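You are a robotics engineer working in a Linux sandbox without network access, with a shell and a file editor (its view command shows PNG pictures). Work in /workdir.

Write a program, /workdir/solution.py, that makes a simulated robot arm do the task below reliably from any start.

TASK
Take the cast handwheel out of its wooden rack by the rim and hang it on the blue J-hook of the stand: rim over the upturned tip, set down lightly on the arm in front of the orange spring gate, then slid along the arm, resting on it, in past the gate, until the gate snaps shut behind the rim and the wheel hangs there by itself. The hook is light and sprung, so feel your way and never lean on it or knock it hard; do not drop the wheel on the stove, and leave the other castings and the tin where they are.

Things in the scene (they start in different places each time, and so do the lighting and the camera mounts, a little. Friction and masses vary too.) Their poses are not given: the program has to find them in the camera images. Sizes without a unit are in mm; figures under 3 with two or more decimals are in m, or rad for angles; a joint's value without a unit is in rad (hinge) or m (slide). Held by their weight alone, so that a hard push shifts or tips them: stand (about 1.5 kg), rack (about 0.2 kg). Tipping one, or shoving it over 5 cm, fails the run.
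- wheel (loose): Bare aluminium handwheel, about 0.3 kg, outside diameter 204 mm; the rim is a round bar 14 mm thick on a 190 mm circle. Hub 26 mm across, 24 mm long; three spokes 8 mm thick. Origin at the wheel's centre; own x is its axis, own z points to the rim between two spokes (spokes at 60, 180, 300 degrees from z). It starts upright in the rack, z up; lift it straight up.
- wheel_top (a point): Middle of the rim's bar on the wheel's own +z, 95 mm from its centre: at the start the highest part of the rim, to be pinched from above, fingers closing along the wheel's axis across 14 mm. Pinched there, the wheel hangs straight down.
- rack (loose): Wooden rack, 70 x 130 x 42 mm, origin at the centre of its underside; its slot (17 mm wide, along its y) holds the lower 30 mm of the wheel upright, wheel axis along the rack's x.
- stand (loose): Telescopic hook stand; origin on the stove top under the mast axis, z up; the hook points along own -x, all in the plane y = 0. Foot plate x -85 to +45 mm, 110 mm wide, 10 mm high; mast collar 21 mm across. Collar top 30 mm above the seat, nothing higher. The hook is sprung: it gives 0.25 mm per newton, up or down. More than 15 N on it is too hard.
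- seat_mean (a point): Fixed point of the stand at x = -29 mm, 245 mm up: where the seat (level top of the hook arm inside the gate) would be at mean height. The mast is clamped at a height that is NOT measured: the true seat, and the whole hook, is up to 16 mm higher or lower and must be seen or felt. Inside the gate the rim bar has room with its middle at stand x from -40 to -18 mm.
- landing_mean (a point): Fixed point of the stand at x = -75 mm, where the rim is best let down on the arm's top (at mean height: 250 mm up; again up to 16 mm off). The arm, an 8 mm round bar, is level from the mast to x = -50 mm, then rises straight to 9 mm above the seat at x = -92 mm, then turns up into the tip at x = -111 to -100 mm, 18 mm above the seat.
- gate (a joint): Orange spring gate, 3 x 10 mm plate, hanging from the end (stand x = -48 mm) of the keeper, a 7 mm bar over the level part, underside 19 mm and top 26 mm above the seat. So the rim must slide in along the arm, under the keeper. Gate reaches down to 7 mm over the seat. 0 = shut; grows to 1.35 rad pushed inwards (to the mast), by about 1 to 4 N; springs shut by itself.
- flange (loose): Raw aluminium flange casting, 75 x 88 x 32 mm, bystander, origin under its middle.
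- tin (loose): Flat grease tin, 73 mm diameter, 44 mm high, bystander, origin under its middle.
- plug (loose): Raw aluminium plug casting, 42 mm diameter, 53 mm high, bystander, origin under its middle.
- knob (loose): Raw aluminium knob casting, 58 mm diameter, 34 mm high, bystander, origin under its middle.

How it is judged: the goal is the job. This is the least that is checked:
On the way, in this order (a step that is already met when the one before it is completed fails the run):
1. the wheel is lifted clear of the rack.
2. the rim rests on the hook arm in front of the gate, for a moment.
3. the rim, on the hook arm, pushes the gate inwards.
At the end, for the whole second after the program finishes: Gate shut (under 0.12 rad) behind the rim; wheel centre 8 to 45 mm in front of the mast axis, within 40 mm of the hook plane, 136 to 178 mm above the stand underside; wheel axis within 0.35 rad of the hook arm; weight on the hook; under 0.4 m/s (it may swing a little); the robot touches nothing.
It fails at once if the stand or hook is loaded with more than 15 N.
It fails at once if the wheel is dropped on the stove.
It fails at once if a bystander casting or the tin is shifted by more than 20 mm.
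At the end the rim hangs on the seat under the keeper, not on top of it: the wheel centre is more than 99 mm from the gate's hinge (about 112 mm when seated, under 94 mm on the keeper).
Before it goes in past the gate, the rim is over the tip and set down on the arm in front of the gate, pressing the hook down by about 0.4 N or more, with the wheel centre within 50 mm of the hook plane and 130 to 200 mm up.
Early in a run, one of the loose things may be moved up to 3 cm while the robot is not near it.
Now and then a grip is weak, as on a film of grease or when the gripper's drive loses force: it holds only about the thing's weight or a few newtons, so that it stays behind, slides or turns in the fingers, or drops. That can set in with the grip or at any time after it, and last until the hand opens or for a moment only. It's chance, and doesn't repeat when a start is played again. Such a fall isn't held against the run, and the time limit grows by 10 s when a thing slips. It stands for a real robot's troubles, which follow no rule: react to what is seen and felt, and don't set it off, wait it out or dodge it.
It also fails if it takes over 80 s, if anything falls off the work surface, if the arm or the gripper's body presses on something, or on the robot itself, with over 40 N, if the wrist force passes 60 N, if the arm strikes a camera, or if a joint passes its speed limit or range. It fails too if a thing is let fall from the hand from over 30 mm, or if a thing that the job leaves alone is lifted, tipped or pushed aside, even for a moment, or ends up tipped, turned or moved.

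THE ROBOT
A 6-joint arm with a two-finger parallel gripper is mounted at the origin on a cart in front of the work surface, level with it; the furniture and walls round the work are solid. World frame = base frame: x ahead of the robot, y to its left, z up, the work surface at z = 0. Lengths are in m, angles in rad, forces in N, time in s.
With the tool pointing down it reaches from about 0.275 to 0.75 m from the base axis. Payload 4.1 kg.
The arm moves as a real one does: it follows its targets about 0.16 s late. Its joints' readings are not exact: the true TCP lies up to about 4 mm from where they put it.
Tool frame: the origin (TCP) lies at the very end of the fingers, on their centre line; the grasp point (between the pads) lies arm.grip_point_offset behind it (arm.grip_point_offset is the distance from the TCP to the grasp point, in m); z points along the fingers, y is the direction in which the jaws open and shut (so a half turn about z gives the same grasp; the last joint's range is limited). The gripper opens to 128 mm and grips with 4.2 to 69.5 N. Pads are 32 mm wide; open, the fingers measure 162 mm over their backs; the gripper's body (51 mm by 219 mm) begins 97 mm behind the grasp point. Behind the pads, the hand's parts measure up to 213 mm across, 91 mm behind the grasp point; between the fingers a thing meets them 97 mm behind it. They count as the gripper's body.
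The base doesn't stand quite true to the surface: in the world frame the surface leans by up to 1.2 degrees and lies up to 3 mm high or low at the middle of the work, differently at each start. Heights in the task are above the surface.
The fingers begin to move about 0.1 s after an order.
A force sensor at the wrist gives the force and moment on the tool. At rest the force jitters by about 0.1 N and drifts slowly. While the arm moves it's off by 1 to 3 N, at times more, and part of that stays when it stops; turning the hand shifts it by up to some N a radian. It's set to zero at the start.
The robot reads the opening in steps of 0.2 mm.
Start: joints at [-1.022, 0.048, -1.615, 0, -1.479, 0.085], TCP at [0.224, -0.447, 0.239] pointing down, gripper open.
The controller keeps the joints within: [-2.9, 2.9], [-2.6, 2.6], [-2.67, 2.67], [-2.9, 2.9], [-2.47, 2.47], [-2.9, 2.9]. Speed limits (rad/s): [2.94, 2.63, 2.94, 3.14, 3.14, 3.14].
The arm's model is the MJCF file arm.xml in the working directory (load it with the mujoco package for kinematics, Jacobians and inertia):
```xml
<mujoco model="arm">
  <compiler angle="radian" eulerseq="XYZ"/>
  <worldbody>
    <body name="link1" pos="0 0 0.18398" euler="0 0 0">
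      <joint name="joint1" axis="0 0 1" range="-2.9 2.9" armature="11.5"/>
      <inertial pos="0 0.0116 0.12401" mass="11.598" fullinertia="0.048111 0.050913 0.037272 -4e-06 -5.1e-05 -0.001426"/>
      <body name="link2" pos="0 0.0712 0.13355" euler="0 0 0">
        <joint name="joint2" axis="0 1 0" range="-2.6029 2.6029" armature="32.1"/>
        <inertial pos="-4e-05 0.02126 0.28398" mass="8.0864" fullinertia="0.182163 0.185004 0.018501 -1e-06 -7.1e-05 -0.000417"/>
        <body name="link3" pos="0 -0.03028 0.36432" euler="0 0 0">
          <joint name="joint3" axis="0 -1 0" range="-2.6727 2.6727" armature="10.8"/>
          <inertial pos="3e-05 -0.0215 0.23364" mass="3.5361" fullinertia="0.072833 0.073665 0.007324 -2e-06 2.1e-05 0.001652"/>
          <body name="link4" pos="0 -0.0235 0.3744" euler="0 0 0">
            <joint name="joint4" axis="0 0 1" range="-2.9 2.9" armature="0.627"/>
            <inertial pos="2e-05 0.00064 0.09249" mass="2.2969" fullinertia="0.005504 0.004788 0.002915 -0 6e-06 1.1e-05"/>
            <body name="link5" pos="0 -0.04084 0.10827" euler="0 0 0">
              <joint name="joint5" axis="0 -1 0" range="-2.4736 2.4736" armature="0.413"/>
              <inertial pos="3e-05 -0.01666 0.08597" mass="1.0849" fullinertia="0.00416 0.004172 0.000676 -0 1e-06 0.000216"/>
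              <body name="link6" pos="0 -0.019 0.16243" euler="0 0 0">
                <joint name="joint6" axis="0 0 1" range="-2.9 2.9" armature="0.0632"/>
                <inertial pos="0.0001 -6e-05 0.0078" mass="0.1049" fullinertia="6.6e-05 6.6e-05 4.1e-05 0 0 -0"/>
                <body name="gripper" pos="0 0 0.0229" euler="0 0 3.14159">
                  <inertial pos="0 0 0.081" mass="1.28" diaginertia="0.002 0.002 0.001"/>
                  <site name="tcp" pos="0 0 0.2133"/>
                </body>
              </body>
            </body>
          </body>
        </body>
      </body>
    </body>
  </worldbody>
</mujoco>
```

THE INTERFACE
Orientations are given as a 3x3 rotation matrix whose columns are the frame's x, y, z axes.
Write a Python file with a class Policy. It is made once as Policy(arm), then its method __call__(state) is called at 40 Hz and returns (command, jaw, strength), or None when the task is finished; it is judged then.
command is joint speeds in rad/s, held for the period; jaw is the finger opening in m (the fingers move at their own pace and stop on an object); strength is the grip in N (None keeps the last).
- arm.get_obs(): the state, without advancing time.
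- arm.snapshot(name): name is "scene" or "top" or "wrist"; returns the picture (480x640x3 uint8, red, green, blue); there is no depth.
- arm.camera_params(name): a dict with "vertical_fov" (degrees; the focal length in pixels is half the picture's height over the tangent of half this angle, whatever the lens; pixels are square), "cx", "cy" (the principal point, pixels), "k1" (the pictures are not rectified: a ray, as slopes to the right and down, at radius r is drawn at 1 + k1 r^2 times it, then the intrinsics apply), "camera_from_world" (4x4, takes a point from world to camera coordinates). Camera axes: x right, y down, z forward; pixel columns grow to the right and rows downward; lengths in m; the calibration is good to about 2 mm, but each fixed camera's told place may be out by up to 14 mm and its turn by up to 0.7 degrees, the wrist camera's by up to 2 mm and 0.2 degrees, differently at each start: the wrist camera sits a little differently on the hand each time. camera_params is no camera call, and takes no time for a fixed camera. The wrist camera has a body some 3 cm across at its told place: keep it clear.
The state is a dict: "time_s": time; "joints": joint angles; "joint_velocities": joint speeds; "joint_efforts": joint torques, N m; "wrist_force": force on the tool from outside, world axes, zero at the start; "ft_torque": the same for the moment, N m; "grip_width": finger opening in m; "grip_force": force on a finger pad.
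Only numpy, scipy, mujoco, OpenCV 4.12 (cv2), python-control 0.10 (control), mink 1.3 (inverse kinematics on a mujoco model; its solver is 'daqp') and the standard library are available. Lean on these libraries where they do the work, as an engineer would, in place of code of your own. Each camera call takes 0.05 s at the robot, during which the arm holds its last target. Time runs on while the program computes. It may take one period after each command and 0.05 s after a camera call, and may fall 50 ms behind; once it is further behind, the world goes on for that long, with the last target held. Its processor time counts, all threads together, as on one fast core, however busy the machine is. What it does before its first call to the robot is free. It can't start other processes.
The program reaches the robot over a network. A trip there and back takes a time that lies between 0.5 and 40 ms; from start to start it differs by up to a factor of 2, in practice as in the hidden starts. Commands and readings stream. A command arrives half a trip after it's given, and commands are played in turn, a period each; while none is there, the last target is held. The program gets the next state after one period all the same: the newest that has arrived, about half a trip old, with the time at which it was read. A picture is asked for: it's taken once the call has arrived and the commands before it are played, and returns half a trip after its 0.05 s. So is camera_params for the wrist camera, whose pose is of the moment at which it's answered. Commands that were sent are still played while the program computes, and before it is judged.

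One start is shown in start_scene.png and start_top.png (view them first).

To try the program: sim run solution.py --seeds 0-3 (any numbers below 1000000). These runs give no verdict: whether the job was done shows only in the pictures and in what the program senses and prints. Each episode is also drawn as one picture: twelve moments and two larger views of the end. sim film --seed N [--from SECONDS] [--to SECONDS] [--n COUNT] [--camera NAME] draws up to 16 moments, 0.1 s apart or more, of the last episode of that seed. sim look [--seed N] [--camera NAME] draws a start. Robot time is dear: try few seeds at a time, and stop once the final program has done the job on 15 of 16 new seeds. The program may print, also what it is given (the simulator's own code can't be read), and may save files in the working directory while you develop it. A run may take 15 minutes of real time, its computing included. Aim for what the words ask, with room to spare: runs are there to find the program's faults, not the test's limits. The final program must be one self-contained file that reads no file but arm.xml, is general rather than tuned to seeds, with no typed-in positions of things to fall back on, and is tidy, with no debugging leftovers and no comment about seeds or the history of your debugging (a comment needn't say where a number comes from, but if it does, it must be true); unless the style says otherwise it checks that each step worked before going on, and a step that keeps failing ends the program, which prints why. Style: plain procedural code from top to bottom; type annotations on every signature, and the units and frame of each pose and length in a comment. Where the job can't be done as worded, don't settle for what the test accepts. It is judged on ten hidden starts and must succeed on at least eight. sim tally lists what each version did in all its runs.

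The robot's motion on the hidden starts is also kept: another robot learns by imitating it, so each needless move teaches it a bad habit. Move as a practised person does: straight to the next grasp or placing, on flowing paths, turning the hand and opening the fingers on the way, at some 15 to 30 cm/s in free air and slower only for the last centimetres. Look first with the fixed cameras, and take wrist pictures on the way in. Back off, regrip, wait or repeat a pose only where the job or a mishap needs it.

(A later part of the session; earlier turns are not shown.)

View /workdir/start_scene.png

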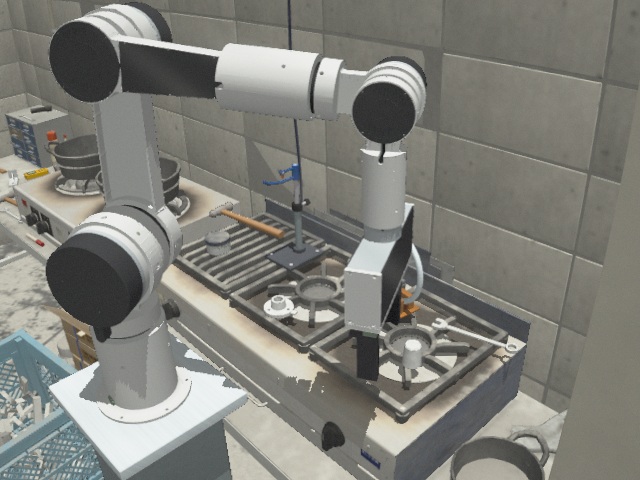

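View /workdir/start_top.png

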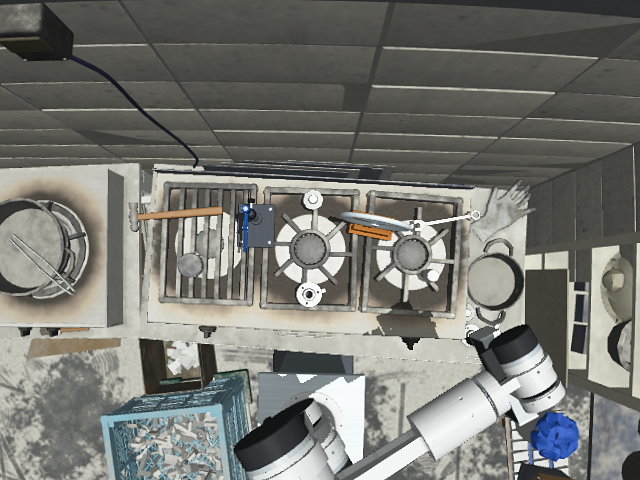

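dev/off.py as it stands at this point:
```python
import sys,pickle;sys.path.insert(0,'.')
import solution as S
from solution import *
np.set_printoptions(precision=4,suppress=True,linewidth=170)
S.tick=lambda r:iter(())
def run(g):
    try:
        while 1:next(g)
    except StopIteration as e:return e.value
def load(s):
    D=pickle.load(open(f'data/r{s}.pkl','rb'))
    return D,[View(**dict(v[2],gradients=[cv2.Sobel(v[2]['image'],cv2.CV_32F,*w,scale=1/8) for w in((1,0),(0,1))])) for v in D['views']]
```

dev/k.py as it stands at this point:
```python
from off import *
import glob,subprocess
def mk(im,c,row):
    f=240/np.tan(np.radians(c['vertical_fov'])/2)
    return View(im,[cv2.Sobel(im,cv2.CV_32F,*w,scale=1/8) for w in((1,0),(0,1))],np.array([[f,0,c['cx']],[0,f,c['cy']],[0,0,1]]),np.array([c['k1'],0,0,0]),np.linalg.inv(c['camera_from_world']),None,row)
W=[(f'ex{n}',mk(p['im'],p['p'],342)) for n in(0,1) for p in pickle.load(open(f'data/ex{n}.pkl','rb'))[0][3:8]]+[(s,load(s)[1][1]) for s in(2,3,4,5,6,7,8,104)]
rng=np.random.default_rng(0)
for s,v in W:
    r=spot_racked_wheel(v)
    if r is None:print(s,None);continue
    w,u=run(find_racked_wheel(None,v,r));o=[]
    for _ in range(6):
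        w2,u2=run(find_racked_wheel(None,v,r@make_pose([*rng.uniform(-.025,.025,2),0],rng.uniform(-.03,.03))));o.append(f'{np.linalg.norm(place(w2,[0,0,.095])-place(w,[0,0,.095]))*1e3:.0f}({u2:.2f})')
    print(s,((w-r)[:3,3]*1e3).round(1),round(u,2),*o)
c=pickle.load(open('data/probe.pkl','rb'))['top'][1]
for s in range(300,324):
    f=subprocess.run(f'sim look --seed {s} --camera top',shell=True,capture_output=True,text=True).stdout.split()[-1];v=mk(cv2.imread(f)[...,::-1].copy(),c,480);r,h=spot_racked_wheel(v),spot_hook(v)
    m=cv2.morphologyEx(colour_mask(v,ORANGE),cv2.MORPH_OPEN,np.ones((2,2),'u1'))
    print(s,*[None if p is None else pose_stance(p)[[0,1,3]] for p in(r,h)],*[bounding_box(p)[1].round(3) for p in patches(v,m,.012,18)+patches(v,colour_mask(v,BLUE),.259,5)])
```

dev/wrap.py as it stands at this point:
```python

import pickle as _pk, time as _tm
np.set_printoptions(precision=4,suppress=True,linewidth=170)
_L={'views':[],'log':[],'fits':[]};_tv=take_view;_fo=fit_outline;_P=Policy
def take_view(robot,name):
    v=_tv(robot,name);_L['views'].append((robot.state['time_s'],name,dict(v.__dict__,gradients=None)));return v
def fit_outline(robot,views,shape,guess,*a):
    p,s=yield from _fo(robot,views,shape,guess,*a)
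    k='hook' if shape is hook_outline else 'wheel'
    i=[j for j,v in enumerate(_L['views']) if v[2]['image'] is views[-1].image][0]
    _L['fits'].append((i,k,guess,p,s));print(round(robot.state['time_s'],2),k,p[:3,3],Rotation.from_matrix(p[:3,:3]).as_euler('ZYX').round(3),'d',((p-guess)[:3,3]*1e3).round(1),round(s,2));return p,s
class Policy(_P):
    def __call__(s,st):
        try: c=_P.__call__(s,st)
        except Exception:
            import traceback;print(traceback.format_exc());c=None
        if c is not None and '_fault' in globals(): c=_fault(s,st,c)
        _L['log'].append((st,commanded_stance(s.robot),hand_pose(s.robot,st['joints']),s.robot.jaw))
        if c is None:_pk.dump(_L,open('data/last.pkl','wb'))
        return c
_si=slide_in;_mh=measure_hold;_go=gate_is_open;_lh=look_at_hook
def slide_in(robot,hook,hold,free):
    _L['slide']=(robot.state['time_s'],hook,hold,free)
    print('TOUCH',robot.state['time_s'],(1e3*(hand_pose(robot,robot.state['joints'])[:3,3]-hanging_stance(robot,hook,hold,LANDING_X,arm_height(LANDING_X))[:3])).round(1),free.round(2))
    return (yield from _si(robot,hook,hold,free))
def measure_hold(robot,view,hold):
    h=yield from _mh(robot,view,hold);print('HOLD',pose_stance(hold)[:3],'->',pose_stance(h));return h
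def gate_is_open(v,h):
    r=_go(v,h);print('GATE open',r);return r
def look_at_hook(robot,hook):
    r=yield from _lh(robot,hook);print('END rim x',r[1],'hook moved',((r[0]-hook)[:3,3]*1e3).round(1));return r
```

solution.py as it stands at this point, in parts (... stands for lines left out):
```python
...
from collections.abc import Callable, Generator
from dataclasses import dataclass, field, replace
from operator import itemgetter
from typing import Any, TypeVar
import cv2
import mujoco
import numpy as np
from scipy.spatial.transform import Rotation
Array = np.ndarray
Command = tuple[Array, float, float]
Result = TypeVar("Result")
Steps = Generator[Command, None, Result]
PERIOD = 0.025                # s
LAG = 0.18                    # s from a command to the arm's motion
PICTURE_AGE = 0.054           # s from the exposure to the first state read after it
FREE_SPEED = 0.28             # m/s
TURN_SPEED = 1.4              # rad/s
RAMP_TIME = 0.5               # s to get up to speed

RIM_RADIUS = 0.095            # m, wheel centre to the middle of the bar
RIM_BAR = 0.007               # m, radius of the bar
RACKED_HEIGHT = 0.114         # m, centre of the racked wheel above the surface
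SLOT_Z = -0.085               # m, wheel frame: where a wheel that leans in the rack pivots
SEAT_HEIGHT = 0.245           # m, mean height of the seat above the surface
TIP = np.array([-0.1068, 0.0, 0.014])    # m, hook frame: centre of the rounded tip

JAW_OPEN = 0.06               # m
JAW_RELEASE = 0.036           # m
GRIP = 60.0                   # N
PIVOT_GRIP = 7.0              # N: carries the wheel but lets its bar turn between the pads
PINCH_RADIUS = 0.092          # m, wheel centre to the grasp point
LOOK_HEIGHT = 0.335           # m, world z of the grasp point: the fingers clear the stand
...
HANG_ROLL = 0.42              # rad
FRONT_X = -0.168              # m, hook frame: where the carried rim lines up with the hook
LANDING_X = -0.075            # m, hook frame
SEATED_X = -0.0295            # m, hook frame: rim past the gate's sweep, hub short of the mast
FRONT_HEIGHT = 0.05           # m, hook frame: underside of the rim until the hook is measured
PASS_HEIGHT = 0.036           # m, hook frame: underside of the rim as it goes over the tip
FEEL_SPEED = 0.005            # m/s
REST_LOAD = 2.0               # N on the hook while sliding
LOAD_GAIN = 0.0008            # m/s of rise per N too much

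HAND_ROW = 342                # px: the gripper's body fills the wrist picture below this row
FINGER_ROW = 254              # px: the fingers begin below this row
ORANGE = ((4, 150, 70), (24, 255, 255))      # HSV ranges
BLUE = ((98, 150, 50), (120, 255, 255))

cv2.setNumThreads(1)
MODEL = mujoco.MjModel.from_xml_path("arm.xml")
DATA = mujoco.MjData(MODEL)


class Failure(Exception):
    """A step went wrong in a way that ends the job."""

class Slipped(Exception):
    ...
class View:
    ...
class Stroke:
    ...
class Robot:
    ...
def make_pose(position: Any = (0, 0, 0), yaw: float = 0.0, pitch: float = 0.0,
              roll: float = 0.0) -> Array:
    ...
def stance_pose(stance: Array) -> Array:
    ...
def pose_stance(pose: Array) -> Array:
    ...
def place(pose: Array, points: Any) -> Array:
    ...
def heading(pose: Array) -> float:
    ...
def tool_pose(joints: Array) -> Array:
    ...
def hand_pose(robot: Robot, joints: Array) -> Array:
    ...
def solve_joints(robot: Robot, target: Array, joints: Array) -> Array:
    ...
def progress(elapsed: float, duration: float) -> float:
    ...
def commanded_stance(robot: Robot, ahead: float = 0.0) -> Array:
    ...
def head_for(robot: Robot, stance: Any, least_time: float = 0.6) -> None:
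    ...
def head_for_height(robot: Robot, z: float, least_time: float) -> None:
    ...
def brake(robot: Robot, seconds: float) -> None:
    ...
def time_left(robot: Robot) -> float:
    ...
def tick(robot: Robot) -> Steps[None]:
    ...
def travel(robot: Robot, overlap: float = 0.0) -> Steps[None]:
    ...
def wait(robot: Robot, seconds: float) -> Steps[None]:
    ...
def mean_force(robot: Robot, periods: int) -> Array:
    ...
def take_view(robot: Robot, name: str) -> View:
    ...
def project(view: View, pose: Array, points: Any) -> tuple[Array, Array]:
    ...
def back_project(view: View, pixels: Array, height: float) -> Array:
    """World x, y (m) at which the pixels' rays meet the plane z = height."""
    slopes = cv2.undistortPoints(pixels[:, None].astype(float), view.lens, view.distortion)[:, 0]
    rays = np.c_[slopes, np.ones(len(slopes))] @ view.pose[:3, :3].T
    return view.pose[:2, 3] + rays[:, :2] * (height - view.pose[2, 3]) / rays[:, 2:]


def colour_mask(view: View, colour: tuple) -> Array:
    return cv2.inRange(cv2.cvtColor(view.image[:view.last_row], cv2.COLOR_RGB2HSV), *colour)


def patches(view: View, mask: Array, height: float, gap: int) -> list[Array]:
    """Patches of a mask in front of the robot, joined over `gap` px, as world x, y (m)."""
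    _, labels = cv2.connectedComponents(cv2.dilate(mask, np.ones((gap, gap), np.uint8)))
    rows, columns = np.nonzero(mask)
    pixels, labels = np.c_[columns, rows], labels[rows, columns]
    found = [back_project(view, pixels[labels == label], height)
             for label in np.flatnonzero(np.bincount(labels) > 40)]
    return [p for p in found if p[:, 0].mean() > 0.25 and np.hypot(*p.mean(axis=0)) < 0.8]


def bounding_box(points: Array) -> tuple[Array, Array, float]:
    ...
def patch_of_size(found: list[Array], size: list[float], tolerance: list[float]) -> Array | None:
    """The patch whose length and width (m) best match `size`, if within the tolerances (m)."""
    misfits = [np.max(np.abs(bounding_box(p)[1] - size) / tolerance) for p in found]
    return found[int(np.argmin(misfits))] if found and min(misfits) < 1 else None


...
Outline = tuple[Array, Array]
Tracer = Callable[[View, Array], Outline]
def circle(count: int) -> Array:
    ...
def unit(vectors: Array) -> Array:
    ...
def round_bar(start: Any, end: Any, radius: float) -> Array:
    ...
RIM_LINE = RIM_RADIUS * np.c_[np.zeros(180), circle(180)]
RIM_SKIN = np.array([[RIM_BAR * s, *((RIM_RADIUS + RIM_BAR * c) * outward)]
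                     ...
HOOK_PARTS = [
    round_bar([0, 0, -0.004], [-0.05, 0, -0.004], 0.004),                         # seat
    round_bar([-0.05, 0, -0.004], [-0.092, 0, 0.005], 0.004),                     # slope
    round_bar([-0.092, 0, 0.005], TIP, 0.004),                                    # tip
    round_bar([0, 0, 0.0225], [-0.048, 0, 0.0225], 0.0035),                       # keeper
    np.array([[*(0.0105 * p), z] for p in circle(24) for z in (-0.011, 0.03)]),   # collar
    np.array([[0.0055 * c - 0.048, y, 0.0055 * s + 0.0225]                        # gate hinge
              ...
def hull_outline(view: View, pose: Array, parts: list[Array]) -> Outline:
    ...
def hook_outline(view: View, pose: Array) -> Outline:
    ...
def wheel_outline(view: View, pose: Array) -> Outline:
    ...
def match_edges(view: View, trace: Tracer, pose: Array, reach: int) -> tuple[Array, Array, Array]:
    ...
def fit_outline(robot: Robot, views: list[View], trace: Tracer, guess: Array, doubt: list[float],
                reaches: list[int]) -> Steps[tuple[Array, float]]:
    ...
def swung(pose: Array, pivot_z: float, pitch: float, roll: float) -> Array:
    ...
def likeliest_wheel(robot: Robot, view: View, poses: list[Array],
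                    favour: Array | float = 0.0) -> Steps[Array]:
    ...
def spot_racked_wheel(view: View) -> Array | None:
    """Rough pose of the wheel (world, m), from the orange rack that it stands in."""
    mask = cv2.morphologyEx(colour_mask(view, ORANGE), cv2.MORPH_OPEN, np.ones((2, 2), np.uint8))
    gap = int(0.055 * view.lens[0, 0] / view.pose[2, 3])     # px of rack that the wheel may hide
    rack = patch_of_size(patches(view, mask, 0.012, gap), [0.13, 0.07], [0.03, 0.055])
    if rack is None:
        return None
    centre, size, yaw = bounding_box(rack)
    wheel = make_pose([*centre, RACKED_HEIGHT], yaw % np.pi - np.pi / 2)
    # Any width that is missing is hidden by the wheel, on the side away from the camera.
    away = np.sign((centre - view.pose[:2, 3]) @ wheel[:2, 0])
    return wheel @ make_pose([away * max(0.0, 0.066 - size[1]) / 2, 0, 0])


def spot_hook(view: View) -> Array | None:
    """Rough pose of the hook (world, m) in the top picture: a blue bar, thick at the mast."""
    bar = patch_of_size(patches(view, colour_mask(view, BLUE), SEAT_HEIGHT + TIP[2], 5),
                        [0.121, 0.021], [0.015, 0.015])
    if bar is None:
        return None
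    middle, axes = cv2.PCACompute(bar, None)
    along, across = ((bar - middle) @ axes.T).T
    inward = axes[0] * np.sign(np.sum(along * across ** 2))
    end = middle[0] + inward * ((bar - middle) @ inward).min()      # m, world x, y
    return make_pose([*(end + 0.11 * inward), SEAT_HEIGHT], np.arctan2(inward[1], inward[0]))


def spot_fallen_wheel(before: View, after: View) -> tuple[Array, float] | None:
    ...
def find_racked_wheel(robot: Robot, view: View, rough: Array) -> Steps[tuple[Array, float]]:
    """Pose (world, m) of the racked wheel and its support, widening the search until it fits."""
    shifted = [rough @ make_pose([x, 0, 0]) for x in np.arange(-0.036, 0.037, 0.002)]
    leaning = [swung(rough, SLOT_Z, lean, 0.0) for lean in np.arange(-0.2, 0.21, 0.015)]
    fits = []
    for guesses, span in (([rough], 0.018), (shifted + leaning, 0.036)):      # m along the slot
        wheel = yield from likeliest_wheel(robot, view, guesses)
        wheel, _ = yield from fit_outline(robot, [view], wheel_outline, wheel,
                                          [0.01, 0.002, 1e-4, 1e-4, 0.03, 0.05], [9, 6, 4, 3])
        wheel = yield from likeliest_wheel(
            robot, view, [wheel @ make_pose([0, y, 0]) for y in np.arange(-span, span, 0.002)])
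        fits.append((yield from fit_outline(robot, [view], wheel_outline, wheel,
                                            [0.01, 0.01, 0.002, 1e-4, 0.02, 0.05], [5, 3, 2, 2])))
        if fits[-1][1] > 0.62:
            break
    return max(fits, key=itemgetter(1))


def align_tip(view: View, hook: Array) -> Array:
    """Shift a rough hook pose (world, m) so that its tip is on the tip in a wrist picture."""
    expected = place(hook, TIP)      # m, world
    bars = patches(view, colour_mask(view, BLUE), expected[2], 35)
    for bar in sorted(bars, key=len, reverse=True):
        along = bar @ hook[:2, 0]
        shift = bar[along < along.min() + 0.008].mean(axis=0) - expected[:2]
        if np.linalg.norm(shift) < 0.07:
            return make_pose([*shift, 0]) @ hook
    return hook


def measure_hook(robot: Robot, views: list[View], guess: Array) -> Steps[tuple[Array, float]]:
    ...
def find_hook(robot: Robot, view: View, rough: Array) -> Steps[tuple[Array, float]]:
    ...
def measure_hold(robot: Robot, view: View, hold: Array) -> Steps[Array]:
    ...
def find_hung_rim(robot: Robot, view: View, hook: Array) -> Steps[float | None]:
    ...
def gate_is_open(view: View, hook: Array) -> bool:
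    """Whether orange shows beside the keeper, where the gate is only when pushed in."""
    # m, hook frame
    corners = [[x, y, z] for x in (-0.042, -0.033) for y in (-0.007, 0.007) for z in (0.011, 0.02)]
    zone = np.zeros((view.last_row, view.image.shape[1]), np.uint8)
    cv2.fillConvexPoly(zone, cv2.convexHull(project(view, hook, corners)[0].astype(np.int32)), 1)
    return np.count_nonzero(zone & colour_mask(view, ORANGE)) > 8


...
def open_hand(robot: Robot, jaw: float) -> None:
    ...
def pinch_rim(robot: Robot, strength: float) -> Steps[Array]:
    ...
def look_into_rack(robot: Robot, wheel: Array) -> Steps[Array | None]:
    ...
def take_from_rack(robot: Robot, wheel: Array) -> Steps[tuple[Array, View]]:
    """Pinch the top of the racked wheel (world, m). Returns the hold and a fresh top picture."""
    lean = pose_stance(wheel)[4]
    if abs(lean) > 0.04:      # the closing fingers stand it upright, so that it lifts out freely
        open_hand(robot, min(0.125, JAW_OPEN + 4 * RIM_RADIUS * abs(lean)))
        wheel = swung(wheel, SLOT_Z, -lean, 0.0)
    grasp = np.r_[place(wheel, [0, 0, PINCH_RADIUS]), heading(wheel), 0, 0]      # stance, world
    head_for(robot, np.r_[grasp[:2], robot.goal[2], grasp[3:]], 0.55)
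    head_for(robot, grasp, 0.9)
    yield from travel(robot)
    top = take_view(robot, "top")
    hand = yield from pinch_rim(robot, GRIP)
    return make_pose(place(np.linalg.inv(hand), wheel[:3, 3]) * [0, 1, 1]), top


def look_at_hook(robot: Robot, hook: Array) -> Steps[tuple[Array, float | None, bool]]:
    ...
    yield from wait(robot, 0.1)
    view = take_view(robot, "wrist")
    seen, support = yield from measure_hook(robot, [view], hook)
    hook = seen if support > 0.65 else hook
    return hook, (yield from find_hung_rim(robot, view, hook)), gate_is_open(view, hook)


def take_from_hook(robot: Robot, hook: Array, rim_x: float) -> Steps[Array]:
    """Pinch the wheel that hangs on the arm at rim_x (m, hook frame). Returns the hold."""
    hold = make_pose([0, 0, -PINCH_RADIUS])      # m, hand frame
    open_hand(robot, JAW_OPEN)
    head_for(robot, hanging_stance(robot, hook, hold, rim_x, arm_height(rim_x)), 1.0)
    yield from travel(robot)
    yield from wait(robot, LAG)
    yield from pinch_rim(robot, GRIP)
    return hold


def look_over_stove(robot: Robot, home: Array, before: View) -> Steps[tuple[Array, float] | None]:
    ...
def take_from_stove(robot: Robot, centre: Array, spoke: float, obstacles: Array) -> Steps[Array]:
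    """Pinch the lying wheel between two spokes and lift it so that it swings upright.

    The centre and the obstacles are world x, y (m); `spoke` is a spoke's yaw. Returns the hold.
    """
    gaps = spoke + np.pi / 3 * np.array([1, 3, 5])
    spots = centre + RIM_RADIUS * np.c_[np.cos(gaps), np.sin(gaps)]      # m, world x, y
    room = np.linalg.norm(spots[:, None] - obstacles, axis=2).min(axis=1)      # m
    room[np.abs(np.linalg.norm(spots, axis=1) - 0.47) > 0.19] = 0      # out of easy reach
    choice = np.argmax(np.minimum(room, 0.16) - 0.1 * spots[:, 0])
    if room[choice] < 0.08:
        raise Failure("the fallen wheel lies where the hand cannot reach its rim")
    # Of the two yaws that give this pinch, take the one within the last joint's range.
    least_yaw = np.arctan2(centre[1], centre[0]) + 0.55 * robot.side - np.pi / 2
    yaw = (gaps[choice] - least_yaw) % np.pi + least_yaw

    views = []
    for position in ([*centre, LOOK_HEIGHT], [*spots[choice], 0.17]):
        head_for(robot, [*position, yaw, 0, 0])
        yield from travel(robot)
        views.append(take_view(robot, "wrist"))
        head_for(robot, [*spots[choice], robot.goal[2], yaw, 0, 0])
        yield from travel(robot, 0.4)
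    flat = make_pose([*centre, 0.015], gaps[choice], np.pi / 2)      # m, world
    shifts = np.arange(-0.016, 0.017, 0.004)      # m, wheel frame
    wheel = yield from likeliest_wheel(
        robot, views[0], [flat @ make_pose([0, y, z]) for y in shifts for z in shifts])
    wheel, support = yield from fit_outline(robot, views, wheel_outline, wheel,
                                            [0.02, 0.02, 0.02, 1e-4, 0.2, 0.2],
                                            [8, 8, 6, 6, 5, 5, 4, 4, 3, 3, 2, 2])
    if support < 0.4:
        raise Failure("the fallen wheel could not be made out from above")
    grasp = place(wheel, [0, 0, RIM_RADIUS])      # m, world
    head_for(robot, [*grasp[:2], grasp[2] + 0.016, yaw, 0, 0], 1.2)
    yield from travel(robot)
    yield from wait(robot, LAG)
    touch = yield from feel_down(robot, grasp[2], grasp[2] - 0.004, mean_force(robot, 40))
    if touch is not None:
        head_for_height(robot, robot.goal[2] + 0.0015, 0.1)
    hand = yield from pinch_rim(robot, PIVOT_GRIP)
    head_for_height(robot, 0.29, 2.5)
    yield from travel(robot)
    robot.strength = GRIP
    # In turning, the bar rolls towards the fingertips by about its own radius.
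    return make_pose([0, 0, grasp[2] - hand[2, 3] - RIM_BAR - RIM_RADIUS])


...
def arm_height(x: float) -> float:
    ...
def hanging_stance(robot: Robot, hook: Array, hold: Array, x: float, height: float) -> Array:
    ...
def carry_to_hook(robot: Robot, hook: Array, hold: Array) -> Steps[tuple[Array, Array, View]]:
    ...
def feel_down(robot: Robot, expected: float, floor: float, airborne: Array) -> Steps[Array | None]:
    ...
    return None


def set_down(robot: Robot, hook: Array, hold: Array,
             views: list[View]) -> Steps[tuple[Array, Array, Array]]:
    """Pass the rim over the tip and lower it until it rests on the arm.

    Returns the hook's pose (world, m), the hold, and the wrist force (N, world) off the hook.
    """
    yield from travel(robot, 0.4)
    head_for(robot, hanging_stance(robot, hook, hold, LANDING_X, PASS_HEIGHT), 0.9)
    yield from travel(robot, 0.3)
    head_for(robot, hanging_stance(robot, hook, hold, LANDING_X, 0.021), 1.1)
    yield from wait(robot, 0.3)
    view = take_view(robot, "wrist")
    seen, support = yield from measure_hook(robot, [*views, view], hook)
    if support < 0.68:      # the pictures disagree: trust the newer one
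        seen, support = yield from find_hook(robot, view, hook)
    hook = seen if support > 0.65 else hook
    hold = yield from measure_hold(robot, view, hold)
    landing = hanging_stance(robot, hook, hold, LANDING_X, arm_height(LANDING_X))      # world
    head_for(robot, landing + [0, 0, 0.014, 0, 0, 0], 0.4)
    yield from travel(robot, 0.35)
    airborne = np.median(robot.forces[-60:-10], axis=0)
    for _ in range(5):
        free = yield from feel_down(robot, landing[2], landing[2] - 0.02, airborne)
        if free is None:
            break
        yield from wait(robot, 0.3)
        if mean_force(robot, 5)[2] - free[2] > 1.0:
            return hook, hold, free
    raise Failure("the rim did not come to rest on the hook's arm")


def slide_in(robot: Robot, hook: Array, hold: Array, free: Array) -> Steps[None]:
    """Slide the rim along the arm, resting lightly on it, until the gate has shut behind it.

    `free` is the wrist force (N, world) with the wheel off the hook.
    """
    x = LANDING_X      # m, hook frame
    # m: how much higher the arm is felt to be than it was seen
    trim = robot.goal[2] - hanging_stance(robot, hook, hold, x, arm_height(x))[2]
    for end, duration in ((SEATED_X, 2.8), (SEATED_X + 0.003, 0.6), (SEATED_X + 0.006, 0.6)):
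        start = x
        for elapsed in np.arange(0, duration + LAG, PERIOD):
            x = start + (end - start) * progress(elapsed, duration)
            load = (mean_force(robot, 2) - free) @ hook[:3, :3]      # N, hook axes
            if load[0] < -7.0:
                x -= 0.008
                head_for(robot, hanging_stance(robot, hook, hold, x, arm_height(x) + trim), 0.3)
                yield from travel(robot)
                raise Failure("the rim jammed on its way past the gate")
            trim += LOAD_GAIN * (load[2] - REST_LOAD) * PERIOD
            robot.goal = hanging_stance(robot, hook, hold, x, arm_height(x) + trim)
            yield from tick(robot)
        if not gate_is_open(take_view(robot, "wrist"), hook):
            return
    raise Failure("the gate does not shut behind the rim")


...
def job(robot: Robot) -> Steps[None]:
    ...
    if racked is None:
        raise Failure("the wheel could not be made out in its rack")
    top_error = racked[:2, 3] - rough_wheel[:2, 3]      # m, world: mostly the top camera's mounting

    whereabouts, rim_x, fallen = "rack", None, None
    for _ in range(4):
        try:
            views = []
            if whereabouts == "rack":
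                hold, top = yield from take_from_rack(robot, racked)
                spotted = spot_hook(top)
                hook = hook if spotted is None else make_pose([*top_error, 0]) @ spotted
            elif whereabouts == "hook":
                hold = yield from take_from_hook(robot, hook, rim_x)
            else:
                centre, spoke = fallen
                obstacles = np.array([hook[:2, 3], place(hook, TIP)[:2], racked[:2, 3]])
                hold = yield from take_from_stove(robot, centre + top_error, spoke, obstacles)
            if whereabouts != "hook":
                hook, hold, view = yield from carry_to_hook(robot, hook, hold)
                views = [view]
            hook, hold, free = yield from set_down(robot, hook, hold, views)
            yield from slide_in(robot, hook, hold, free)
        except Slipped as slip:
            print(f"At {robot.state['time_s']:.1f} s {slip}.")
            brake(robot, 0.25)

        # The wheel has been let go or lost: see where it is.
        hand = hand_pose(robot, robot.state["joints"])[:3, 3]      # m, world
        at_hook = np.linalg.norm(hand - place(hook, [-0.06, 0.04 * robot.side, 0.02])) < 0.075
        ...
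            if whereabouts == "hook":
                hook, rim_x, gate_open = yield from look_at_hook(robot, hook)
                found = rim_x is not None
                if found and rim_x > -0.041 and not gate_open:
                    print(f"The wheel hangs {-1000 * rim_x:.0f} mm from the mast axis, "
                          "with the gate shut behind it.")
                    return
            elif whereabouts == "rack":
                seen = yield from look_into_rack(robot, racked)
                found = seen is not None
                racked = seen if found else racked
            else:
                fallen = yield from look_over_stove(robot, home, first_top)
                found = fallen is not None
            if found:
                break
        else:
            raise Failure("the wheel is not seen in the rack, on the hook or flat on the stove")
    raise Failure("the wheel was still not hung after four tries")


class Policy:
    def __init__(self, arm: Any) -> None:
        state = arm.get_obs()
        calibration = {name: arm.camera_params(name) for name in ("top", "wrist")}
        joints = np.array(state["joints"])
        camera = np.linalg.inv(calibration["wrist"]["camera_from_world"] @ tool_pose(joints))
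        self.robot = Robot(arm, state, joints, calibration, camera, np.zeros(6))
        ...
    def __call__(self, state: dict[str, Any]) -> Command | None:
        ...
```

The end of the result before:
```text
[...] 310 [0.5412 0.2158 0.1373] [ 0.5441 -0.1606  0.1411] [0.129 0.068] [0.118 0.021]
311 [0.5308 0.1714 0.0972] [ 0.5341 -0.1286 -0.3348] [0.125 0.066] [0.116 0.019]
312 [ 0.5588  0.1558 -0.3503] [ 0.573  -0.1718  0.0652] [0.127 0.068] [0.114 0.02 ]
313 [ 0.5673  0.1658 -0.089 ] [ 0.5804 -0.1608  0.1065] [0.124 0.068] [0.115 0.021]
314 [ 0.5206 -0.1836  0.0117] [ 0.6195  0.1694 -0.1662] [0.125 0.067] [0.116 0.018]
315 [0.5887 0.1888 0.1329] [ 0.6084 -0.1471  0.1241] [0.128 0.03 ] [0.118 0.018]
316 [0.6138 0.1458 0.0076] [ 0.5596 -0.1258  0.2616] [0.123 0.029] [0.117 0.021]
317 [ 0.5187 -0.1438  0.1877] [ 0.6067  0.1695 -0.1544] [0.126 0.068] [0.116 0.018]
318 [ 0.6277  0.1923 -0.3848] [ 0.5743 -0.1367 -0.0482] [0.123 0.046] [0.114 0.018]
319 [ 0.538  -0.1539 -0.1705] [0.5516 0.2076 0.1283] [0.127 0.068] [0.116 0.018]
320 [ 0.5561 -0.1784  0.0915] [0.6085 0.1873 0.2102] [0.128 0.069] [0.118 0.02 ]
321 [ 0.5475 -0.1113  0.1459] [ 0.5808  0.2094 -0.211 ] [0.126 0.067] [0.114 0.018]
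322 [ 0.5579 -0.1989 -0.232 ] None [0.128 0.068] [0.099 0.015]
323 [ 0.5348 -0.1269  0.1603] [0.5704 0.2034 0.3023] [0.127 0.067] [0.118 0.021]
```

```bash
cd /workdir; ls pics | grep look | wc -l; cat > dev/l.py <<'E'
from off import *
R=[]
for n in(300,322,316):
    im=cv2.imread(f'pics/look_{n-291}.png')[165:275,170:440];h=cv2.cvtColor(im,cv2.COLOR_BGR2HSV);m=im//3;m[cv2.inRange(h,*BLUE)>0]=(255,255,0);m[cv2.inRange(h,*ORANGE)>0]=(0,255,255);R.append(np.hstack([im,m]))
    b=im[...,0].astype(int)-im[...,2]>35;print(n,np.percentile(h[b],[5,25,50,75,95],axis=0).T)
r=[]
for s in(8,104):
    im=load(s)[1][1].image[130:340,250:385,::-1].copy();h=cv2.cvtColor(im,cv2.COLOR_BGR2HSV);m=im//3;m[cv2.inRange(h,*ORANGE)>0]=(0,255,255);r+=[im,m]
cv2.imwrite('m.png',cv2.resize(np.vstack(R+[np.hstack(r)]),None,fx=3,fy=3,interpolation=0))
E
python dev/l.py
```

View /workdir/m.png

```text
32
300 [[108.   108.   109.   110.   111.  ]
 [ 82.15 123.   142.5  157.25 169.  ]
 [129.15 166.   183.   203.   214.85]]
322 [[107.75 108.   108.   109.   110.  ]
 [ 94.5  125.75 144.   157.   173.25]
 [ 98.75 123.   139.5  159.25 177.  ]]
316 [[107.  108.  108.  109.  110. ]
 [ 99.6 154.  199.  207.  215. ]
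 [ 73.3 101.5 119.  146.  182. ]]
```

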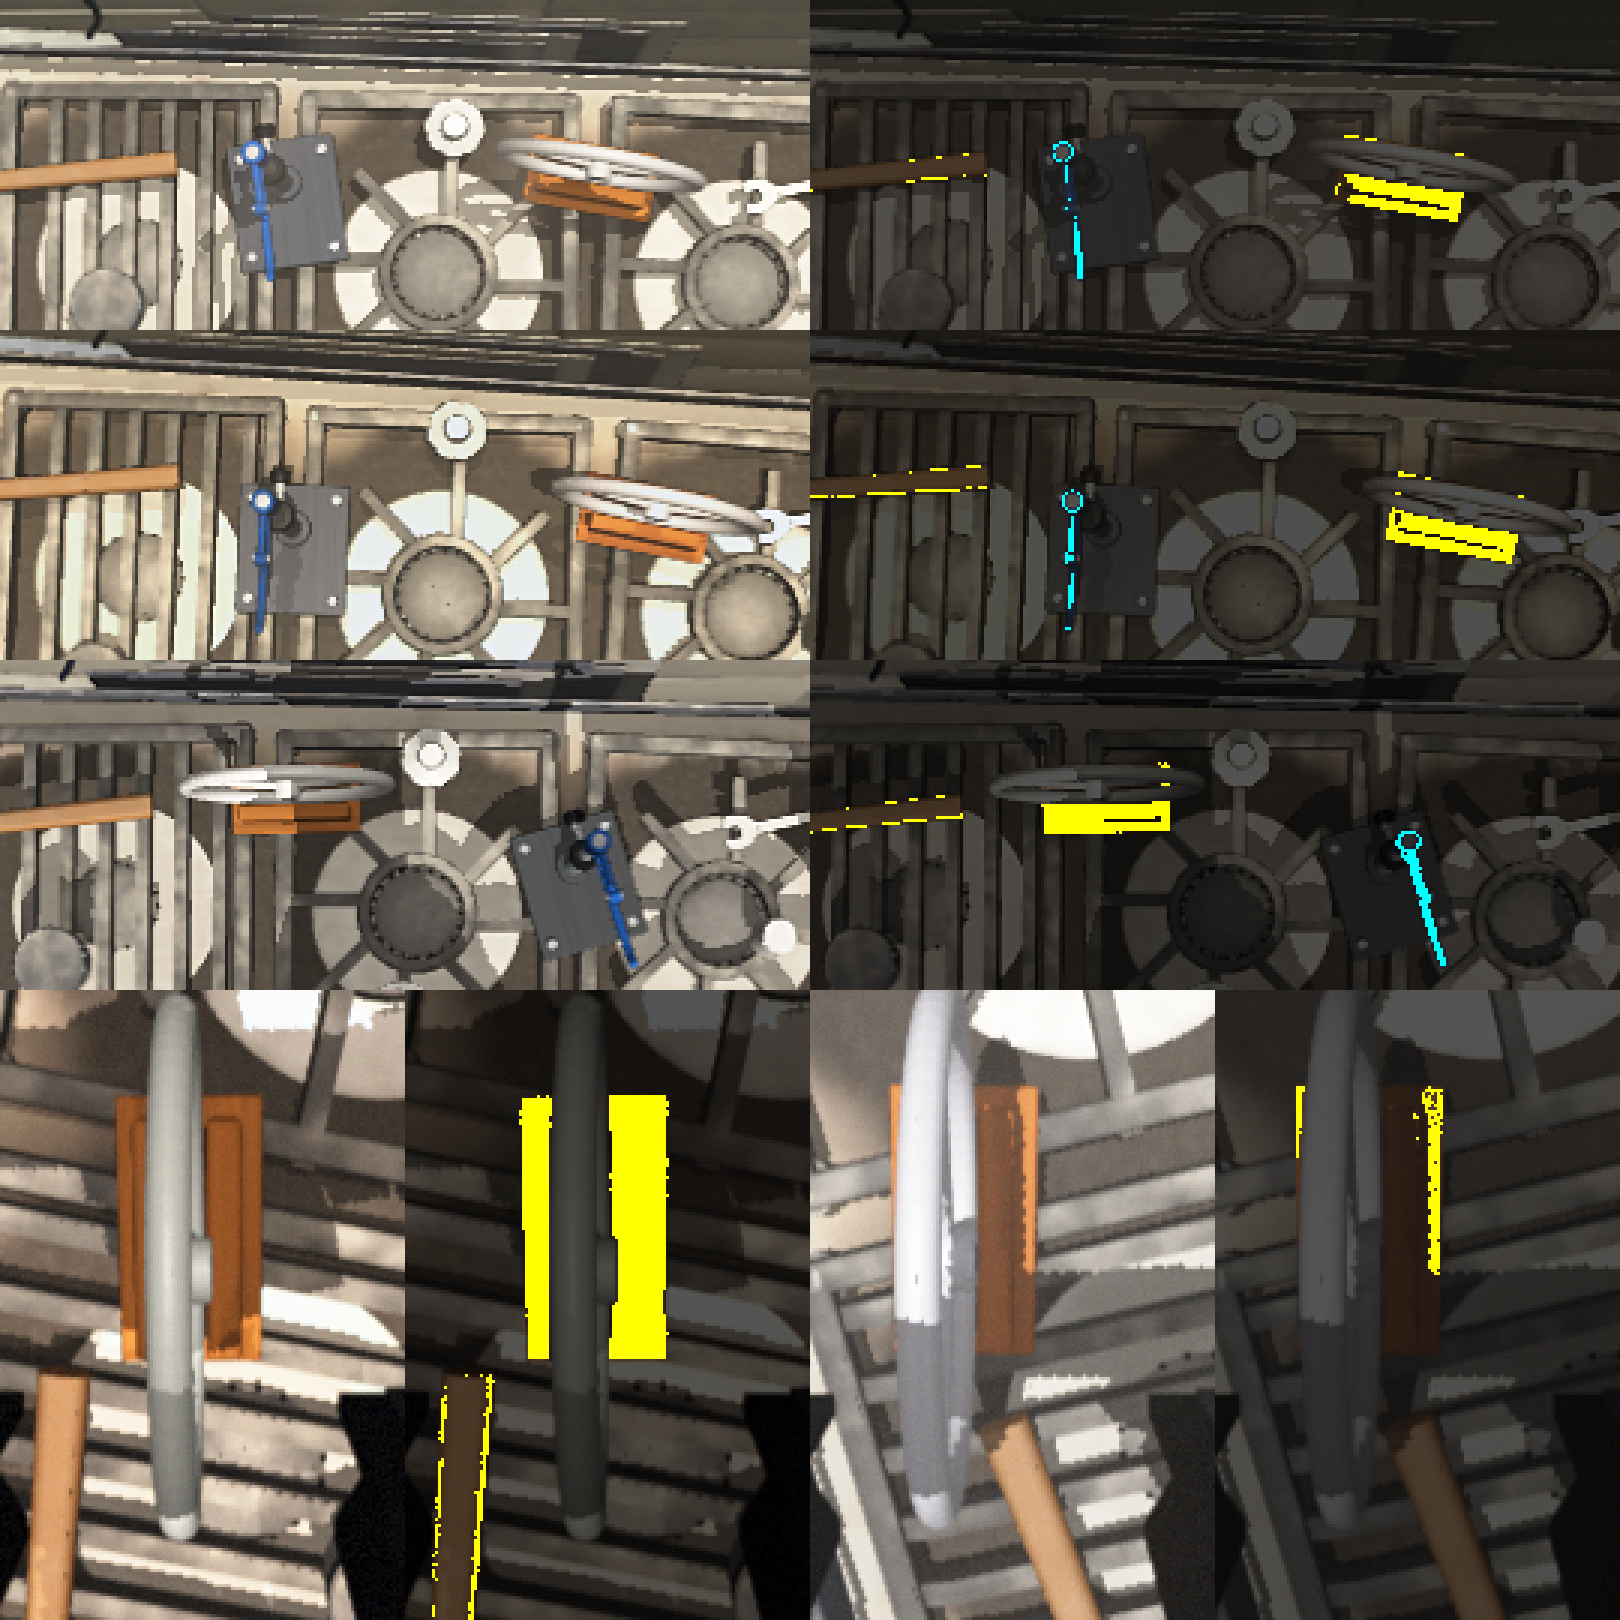

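```bash
cd /workdir; cat dev/ed.py - > dev/edit9.py <<'E'
def between(a,b,new): i=s.index(a);rep(s[i:s.index(b,i)],new)
between('ORANGE = ','\ncv2.setNum','''ORANGE = (4, 22)              # OpenCV hues
BLUE = (102, 118)
SATURATIONS = (180, 160, 140, 120, 100)      # thresholds to try: colours fade with the exposure
''')
between('def colour_mask','def patches','''def colour_mask(view: View, hues: tuple[int, int], saturation: int) -> Array:
    hsv = cv2.cvtColor(view.image[:view.last_row], cv2.COLOR_RGB2HSV)
    return cv2.inRange(hsv, (hues[0], saturation, 55), (hues[1], 255, 255))


''')
between('    mask = cv2.morphologyEx(colour_mask(view, ORANGE)','    if rack is None','''    gap = int(0.055 * view.lens[0, 0] / view.pose[2, 3])     # px of rack that the wheel may hide
    found = []
    for saturation in SATURATIONS:
        mask = cv2.morphologyEx(colour_mask(view, ORANGE, saturation), cv2.MORPH_OPEN,
                                np.ones((3, 3), np.uint8))
        found += patches(view, mask, 0.012, gap) + patches(view, mask, 0.012, 3)
    rack = patch_of_size(found, [0.128, 0.068], [0.02, 0.055])
''')
between('    bar = patch_of_size','    if bar is None','''    found = [patch for saturation in SATURATIONS for patch in
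             patches(view, colour_mask(view, BLUE, saturation), SEAT_HEIGHT + TIP[2], 5)]
    bar = patch_of_size(found, [0.12, 0.021], [0.015, 0.015])
''')
rep('''[np.max(np.abs(bounding_box(p)[1] - size) / tolerance) for p in found]''','''[np.linalg.norm((bounding_box(p)[1] - size) / tolerance) for p in found]''')
rep('min(misfits) < 1 ','min(misfits) < 1.2 ')
rep('''    bars = patches(view, colour_mask(view, BLUE), expected[2], 35)
''','''    mask = colour_mask(view, BLUE, SATURATIONS[-1])
    mask[cv2.subtract(view.image[..., 2], view.image[..., 0])[:view.last_row] < 40] = 0
    bars = patches(view, cv2.medianBlur(mask, 5), expected[2], 35)
''')
rep('colour_mask(view, ORANGE)) > 8','colour_mask(view, ORANGE, 150)) > 8')
rep('''    for guesses, span in (([rough], 0.018), (shifted + leaning, 0.036)):      # m along the slot
''','''    along = np.arange(-0.036, 0.037, 0.002)      # m, wheel frame: shifts along the slot
    for guesses in ([rough], shifted + leaning):
''')
rep('[wheel @ make_pose([0, y, 0]) for y in np.arange(-span, span, 0.002)])','[wheel @ make_pose([0, y, 0]) for y in along], -300 * np.abs(along))')
rep('[5, 3, 2, 2])))','[5, 4, 3, 2, 2])))')
# regrip on the hook goes on sliding
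between('def take_from_hook','    hold = make_pose','''def take_from_hook(robot: Robot, hook: Array, rim_x: float) -> Steps[tuple[Array, Array]]:
    """Pinch the wheel that rests on the arm at rim_x (m, hook frame), and leave it resting.

    Returns the hold and the wrist force (N, world) to expect with the wheel off the hook.
    """
''')
rep('''    yield from pinch_rim(robot, GRIP)
    return hold
''','''    free = mean_force(robot, 6) - [0, 0, WHEEL_WEIGHT]
    yield from pinch_rim(robot, GRIP)
    return hold, free
''')
rep('RIM_RADIUS = 0.095','WHEEL_WEIGHT = 3.0            # N\nRIM_RADIUS = 0.095')
rep('def slide_in(robot: Robot, hook: Array, hold: Array, free: Array)','def slide_in(robot: Robot, hook: Array, hold: Array, free: Array, x: float)')
rep('''off the hook.
    """
    x = LANDING_X      # m, hook frame
''','''off the hook, and x is where the rim
    rests now (m, hook frame).
    """
''')
rep('''    for end, duration in ((SEATED_X, 2.8), (SEATED_X + 0.003, 0.6), (SEATED_X + 0.006, 0.6)):
        start = x
''','''    for end in (SEATED_X, SEATED_X + 0.003, SEATED_X + 0.006):
        start, duration = x, abs(end - x) / SLIDE_SPEED + RAMP_TIME
''')
rep('REST_LOAD = ','SLIDE_SPEED = 0.02            # m/s\nREST_LOAD = ')
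between('            views = []\n            if whereabouts','        except Slipped','''            if whereabouts == "rack":
                hold, top = yield from take_from_rack(robot, racked)
                spotted = spot_hook(top)
                hook = hook if spotted is None else make_pose([*top_error, 0]) @ spotted
            elif whereabouts == "stove":
                centre, spoke = fallen
                obstacles = np.array([hook[:2, 3], place(hook, TIP)[:2], racked[:2, 3]])
                hold = yield from take_from_stove(robot, centre + top_error, spoke, obstacles)
            if whereabouts == "hook":
                hold, free = yield from take_from_hook(robot, hook, rim_x)
            else:
                hook, hold, front_view = yield from carry_to_hook(robot, hook, hold)
                hook, hold, free = yield from set_down(robot, hook, hold, front_view)
                rim_x = LANDING_X
            yield from slide_in(robot, hook, hold, free, rim_x)
''')
rep('views: list[View]) -> Steps[tuple[Array, Array, Array]]','front_view: View) -> Steps[tuple[Array, Array, Array]]');rep('[*views, view]','[front_view, view]')
E
python dev/edit9.py; sed -i 's/def slide_in(robot,hook,hold,free)/def slide_in(robot,hook,hold,free,x)/; s/_si(robot,hook,hold,free)/_si(robot,hook,hold,free,x)/' dev/wrap.py
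python - <<'E'
s=open('/workdir/dev/k.py').read();s=s[:s.index('for s in range(300')]+'''
import time
for s in range(324,340):subprocess.run(f'sim look --seed {s} --camera top',shell=True,capture_output=True)
for n in [*range(1,7),*range(9,49)]:
    v=mk(cv2.imread(f'pics/look_{n}.png')[...,::-1].copy(),c,480);t=time.time();r=spot_racked_wheel(v);t1=time.time();h=spot_hook(v)
    print(n+291,*[None if p is None else pose_stance(p)[[0,1,3]] for p in(r,h)],round(t1-t,3),round(time.time()-t1,3))
for s in(2,3,4,5,6,7,104):
    D,V=load(s);h=[f for f in D['fits'] if f[1]=='hook']
    print(s,[(round(float(p[2,3]),4),round(u,2)) for p,u in [run(find_hook(None,V[f[0]],h[0][2]@make_pose([*rng.uniform(-.03,.03,2),0],rng.uniform(-.04,.04)))) for f in h[:1]*4+h[1:2]]])
''';open('/workdir/dev/k.py','w').write(s)
E
python dev/k.py
```

```text
ex0 [ 5.1  2.3 -2.3] 0.47 6(0.50) 16(0.42) 2(0.39) 21(0.41) 28(0.36) 61(0.36)
ex0 [ 12.6 -23.2   0.8] 0.44 26(0.48) 27(0.51) 27(0.58) 27(0.57) 27(0.59) 27(0.55)
ex0 [ 3.1  1.1 -0.1] 0.67 16(0.66) 14(0.60) 14(0.61) 14(0.62) 1(0.72) 0(0.60)
ex0 [ 2.5  3.2 -0.4] 0.65 15(0.47) 13(0.63) 29(0.57) 13(0.61) 7(0.50) 0(0.65)
ex0 [2.4 0.9 0.9] 0.67 19(0.46) 0(0.65) 37(0.47) 0(0.67) 5(0.57) 20(0.49)
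ex1 [-22.  -22.8   0. ] 0.44 59(0.75) 20(0.50) 46(0.68) 13(0.51) 46(0.68) 39(0.56)
ex1 [ 2.6  0.7 -0.4] 0.75 0(0.80) 0(0.75) 14(0.58) 0(0.76) 0(0.77) 0(0.73)
ex1 [ 2.6  1.7 -0.9] 0.88 0(0.86) 0(0.88) 0(0.88) 0(0.89) 0(0.88) 0(0.84)
ex1 [ 2.9  3.  -3.8] 0.74 0(0.74) 5(0.60) 1(0.79) 12(0.59) 7(0.61) 2(0.79)
ex1 [ 2.   0.8 -0.7] 0.77 0(0.80) 0(0.76) 0(0.77) 0(0.78) 0(0.78) 0(0.80)
2 [-0.3 -1.3 -1. ] 0.83 0(0.83) 0(0.83) 0(0.83) 0(0.83) 0(0.83) 31(0.63)
3 [-1.8  0.2  0.4] 0.74 0(0.74) 0(0.74) 0(0.74) 0(0.74) 0(0.73) 0(0.75)
4 [ 2.   1.  -0.4] 0.82 0(0.82) 24(0.46) 0(0.83) 0(0.83) 0(0.82) 0(0.82)
5 [ 0.  -2.9 -2.8] 0.74 14(0.63) 16(0.65) 14(0.65) 0(0.81) 0(0.78) 16(0.68)
6 [ 1.7 -0.   1.7] 0.74 0(0.74) 1(0.72) 0(0.75) 15(0.54) 15(0.56) 0(0.74)
7 [-0.3 -1.   0.1] 0.84 14(0.65) 15(0.67) 15(0.67) 0(0.84) 15(0.65) 23(0.64)
8 [ 0.2  2.1 -0.5] 0.8 0(0.79) 0(0.80) 0(0.81) 0(0.80) 0(0.79) 0(0.81)
104 [ 2.7 -0.   1.2] 0.69 0(0.70) 0(0.69) 7(0.70) 0(0.70) 31(0.51) 0(0.70)
292 [ 0.5726 -0.1472  0.3035] [ 0.5959  0.2144 -0.0761] 0.025 0.015
293 [ 0.557   0.1566 -0.2789] [ 0.5978 -0.1364 -0.301 ] 0.025 0.013
294 [ 0.5453 -0.1626  0.0575] [ 0.5539  0.1473 -0.2418] 0.024 0.013
295 [ 0.5792  0.1847 -0.2793] [ 0.5691 -0.1551 -0.2256] 0.021 0.012
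296 [ 0.5296 -0.1571 -0.1526] [ 0.6056  0.1933 -0.3043] 0.026 0.016
297 [ 0.5873  0.1621 -0.13  ] [ 0.6237 -0.1427 -0.1634] 0.026 0.013
300 [ 0.5713 -0.143  -0.1981] [0.5891 0.1646 0.1365] 0.022 0.011
301 [ 0.6105 -0.1516  0.303 ] [ 0.5821  0.1364 -0.3104] 0.024 0.013
302 [ 0.5557 -0.1671 -0.0188] [0.6225 0.1843 0.1229] 0.022 0.011
303 [ 0.5778 -0.186  -0.1828] [0.5541 0.1629 0.2227] 0.019 0.015
304 [0.5573 0.2214 0.0867] [ 0.5459 -0.1122 -0.3497] 0.02 0.014
305 [ 0.509  -0.1231 -0.0186] [ 0.5883  0.1993 -0.0113] 0.024 0.015
306 [ 0.5812 -0.1168  0.2041] [ 0.5375  0.1699 -0.3662] 0.024 0.015
307 [0.5894 0.1995 0.2684] [ 0.5652 -0.1579  0.2129] 0.024 0.012
308 [ 0.5437 -0.1744 -0.0191] [0.604  0.1812 0.1627] 0.026 0.019
309 [0.5609 0.1225 0.0521] [ 0.5624 -0.1599 -0.1699] 0.03 0.017
310 [0.5425 0.2183 0.1327] [ 0.5443 -0.1615  0.1278] 0.033 0.016
311 [0.534  0.1743 0.1006] [ 0.5341 -0.1289 -0.3348] 0.031 0.018
312 [ 0.5616  0.1588 -0.3412] [ 0.5731 -0.1725  0.0555] 0.026 0.014
313 [ 0.5697  0.1691 -0.0705] [ 0.578  -0.1618  0.0968] 0.023 0.016
314 [ 0.5228 -0.1814 -0.0183] [ 0.6188  0.1683 -0.1824] 0.027 0.016
315 [0.5911 0.1916 0.1272] [ 0.6084 -0.147   0.1317] 0.029 0.017
316 [ 0.617   0.1483 -0.0197] [ 0.5574 -0.1268  0.2549] 0.027 0.016
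317 [ 0.522  -0.1407  0.1931] [ 0.6068  0.1698 -0.1472] 0.027 0.015
318 [ 0.6087  0.2025 -0.3117] [ 0.5717 -0.1366 -0.0583] 0.023 0.014
319 [ 0.5393 -0.1514 -0.1711] [0.5515 0.208  0.132 ] 0.026 0.015
320 [ 0.5588 -0.1754  0.0927] [0.6078 0.1874 0.2148] 0.027 0.015
321 [ 0.5505 -0.1086  0.1416] [ 0.5785  0.2104 -0.2049] 0.027 0.016
322 [ 0.5601 -0.1962 -0.2098] [ 0.5721  0.1555 -0.0493] 0.026 0.016
323 [ 0.5376 -0.1233  0.1522] [0.5704 0.2036 0.3033] 0.025 0.017
324 [ 0.5787 -0.1239 -0.1182] [0.5621 0.1857 0.2377] 0.027 0.017
325 [0.5739 0.1626 0.1066] [ 0.5655 -0.1821 -0.0876] 0.026 0.017
326 [0.5354 0.1656 0.3025] [ 0.5813 -0.1516  0.0398] 0.028 0.016
327 [ 0.5703  0.1713 -0.2647] [ 0.5932 -0.1618  0.0896] 0.024 0.016
328 [0.6184 0.1606 0.0818] [ 0.6129 -0.1456  0.2486] 0.026 0.016
329 [ 0.535  -0.1473  0.3927] [0.5409 0.1552 0.3007] 0.025 0.015
330 [ 0.6047  0.2004 -0.1953] [ 0.5952 -0.1745 -0.287 ] 0.027 0.016
331 [ 0.5688 -0.1489 -0.1838] [0.5614 0.1659 0.1021] 0.025 0.016
332 [0.5298 0.1911 0.0748] [ 0.543  -0.1672 -0.2431] 0.023 0.014
333 [ 0.5894 -0.152   0.1785] [0.6133 0.1854 0.0464] 0.027 0.016
334 [ 0.549   0.1658 -0.1277] [ 0.549  -0.1624  0.329 ] 0.026 0.016
335 [ 0.602  -0.1833 -0.1418] [ 0.5843  0.1547 -0.1074] 0.025 0.015
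336 [ 0.54   -0.1632 -0.3493] [ 0.6131  0.1423 -0.3495] 0.025 0.016
337 [ 0.5926 -0.1585  0.2929] [0.5578 0.1413 0.2798] 0.027 0.016
338 [ 0.5786 -0.1528 -0.0186] [ 0.5957  0.2188 -0.3186] 0.024 0.015
339 [ 0.5334 -0.1408  0.2263] [0.5656 0.2084 0.0204] 0.026 0.015
2 [(0.2468, 0.96), (0.2468, 0.96), (0.2468, 0.96), (0.2468, 0.96), (0.2487, 0.84)]
3 [(0.2469, 0.93), (0.2468, 0.93), (0.2468, 0.93), (0.2468, 0.93), (0.2464, 0.81)]
4 [(0.2543, 0.93), (0.2543, 0.93), (0.2543, 0.93), (0.2542, 0.92), (0.2556, 0.82)]
5 [(0.2607, 0.94), (0.2607, 0.94), (0.2607, 0.94), (0.2607, 0.94), (0.2612, 0.81)]
6 [(0.2605, 0.94), (0.2605, 0.94), (0.2605, 0.94), (0.2605, 0.94), (0.2615, 0.84)]
7 [(0.2493, 0.94), (0.2493, 0.94), (0.2492, 0.94), (0.2492, 0.94), (0.2483, 0.82)]
104 [(0.2514, 0.95), (0.2514, 0.95), (0.2514, 0.95), (0.2514, 0.95), (0.2533, 0.85)]
```

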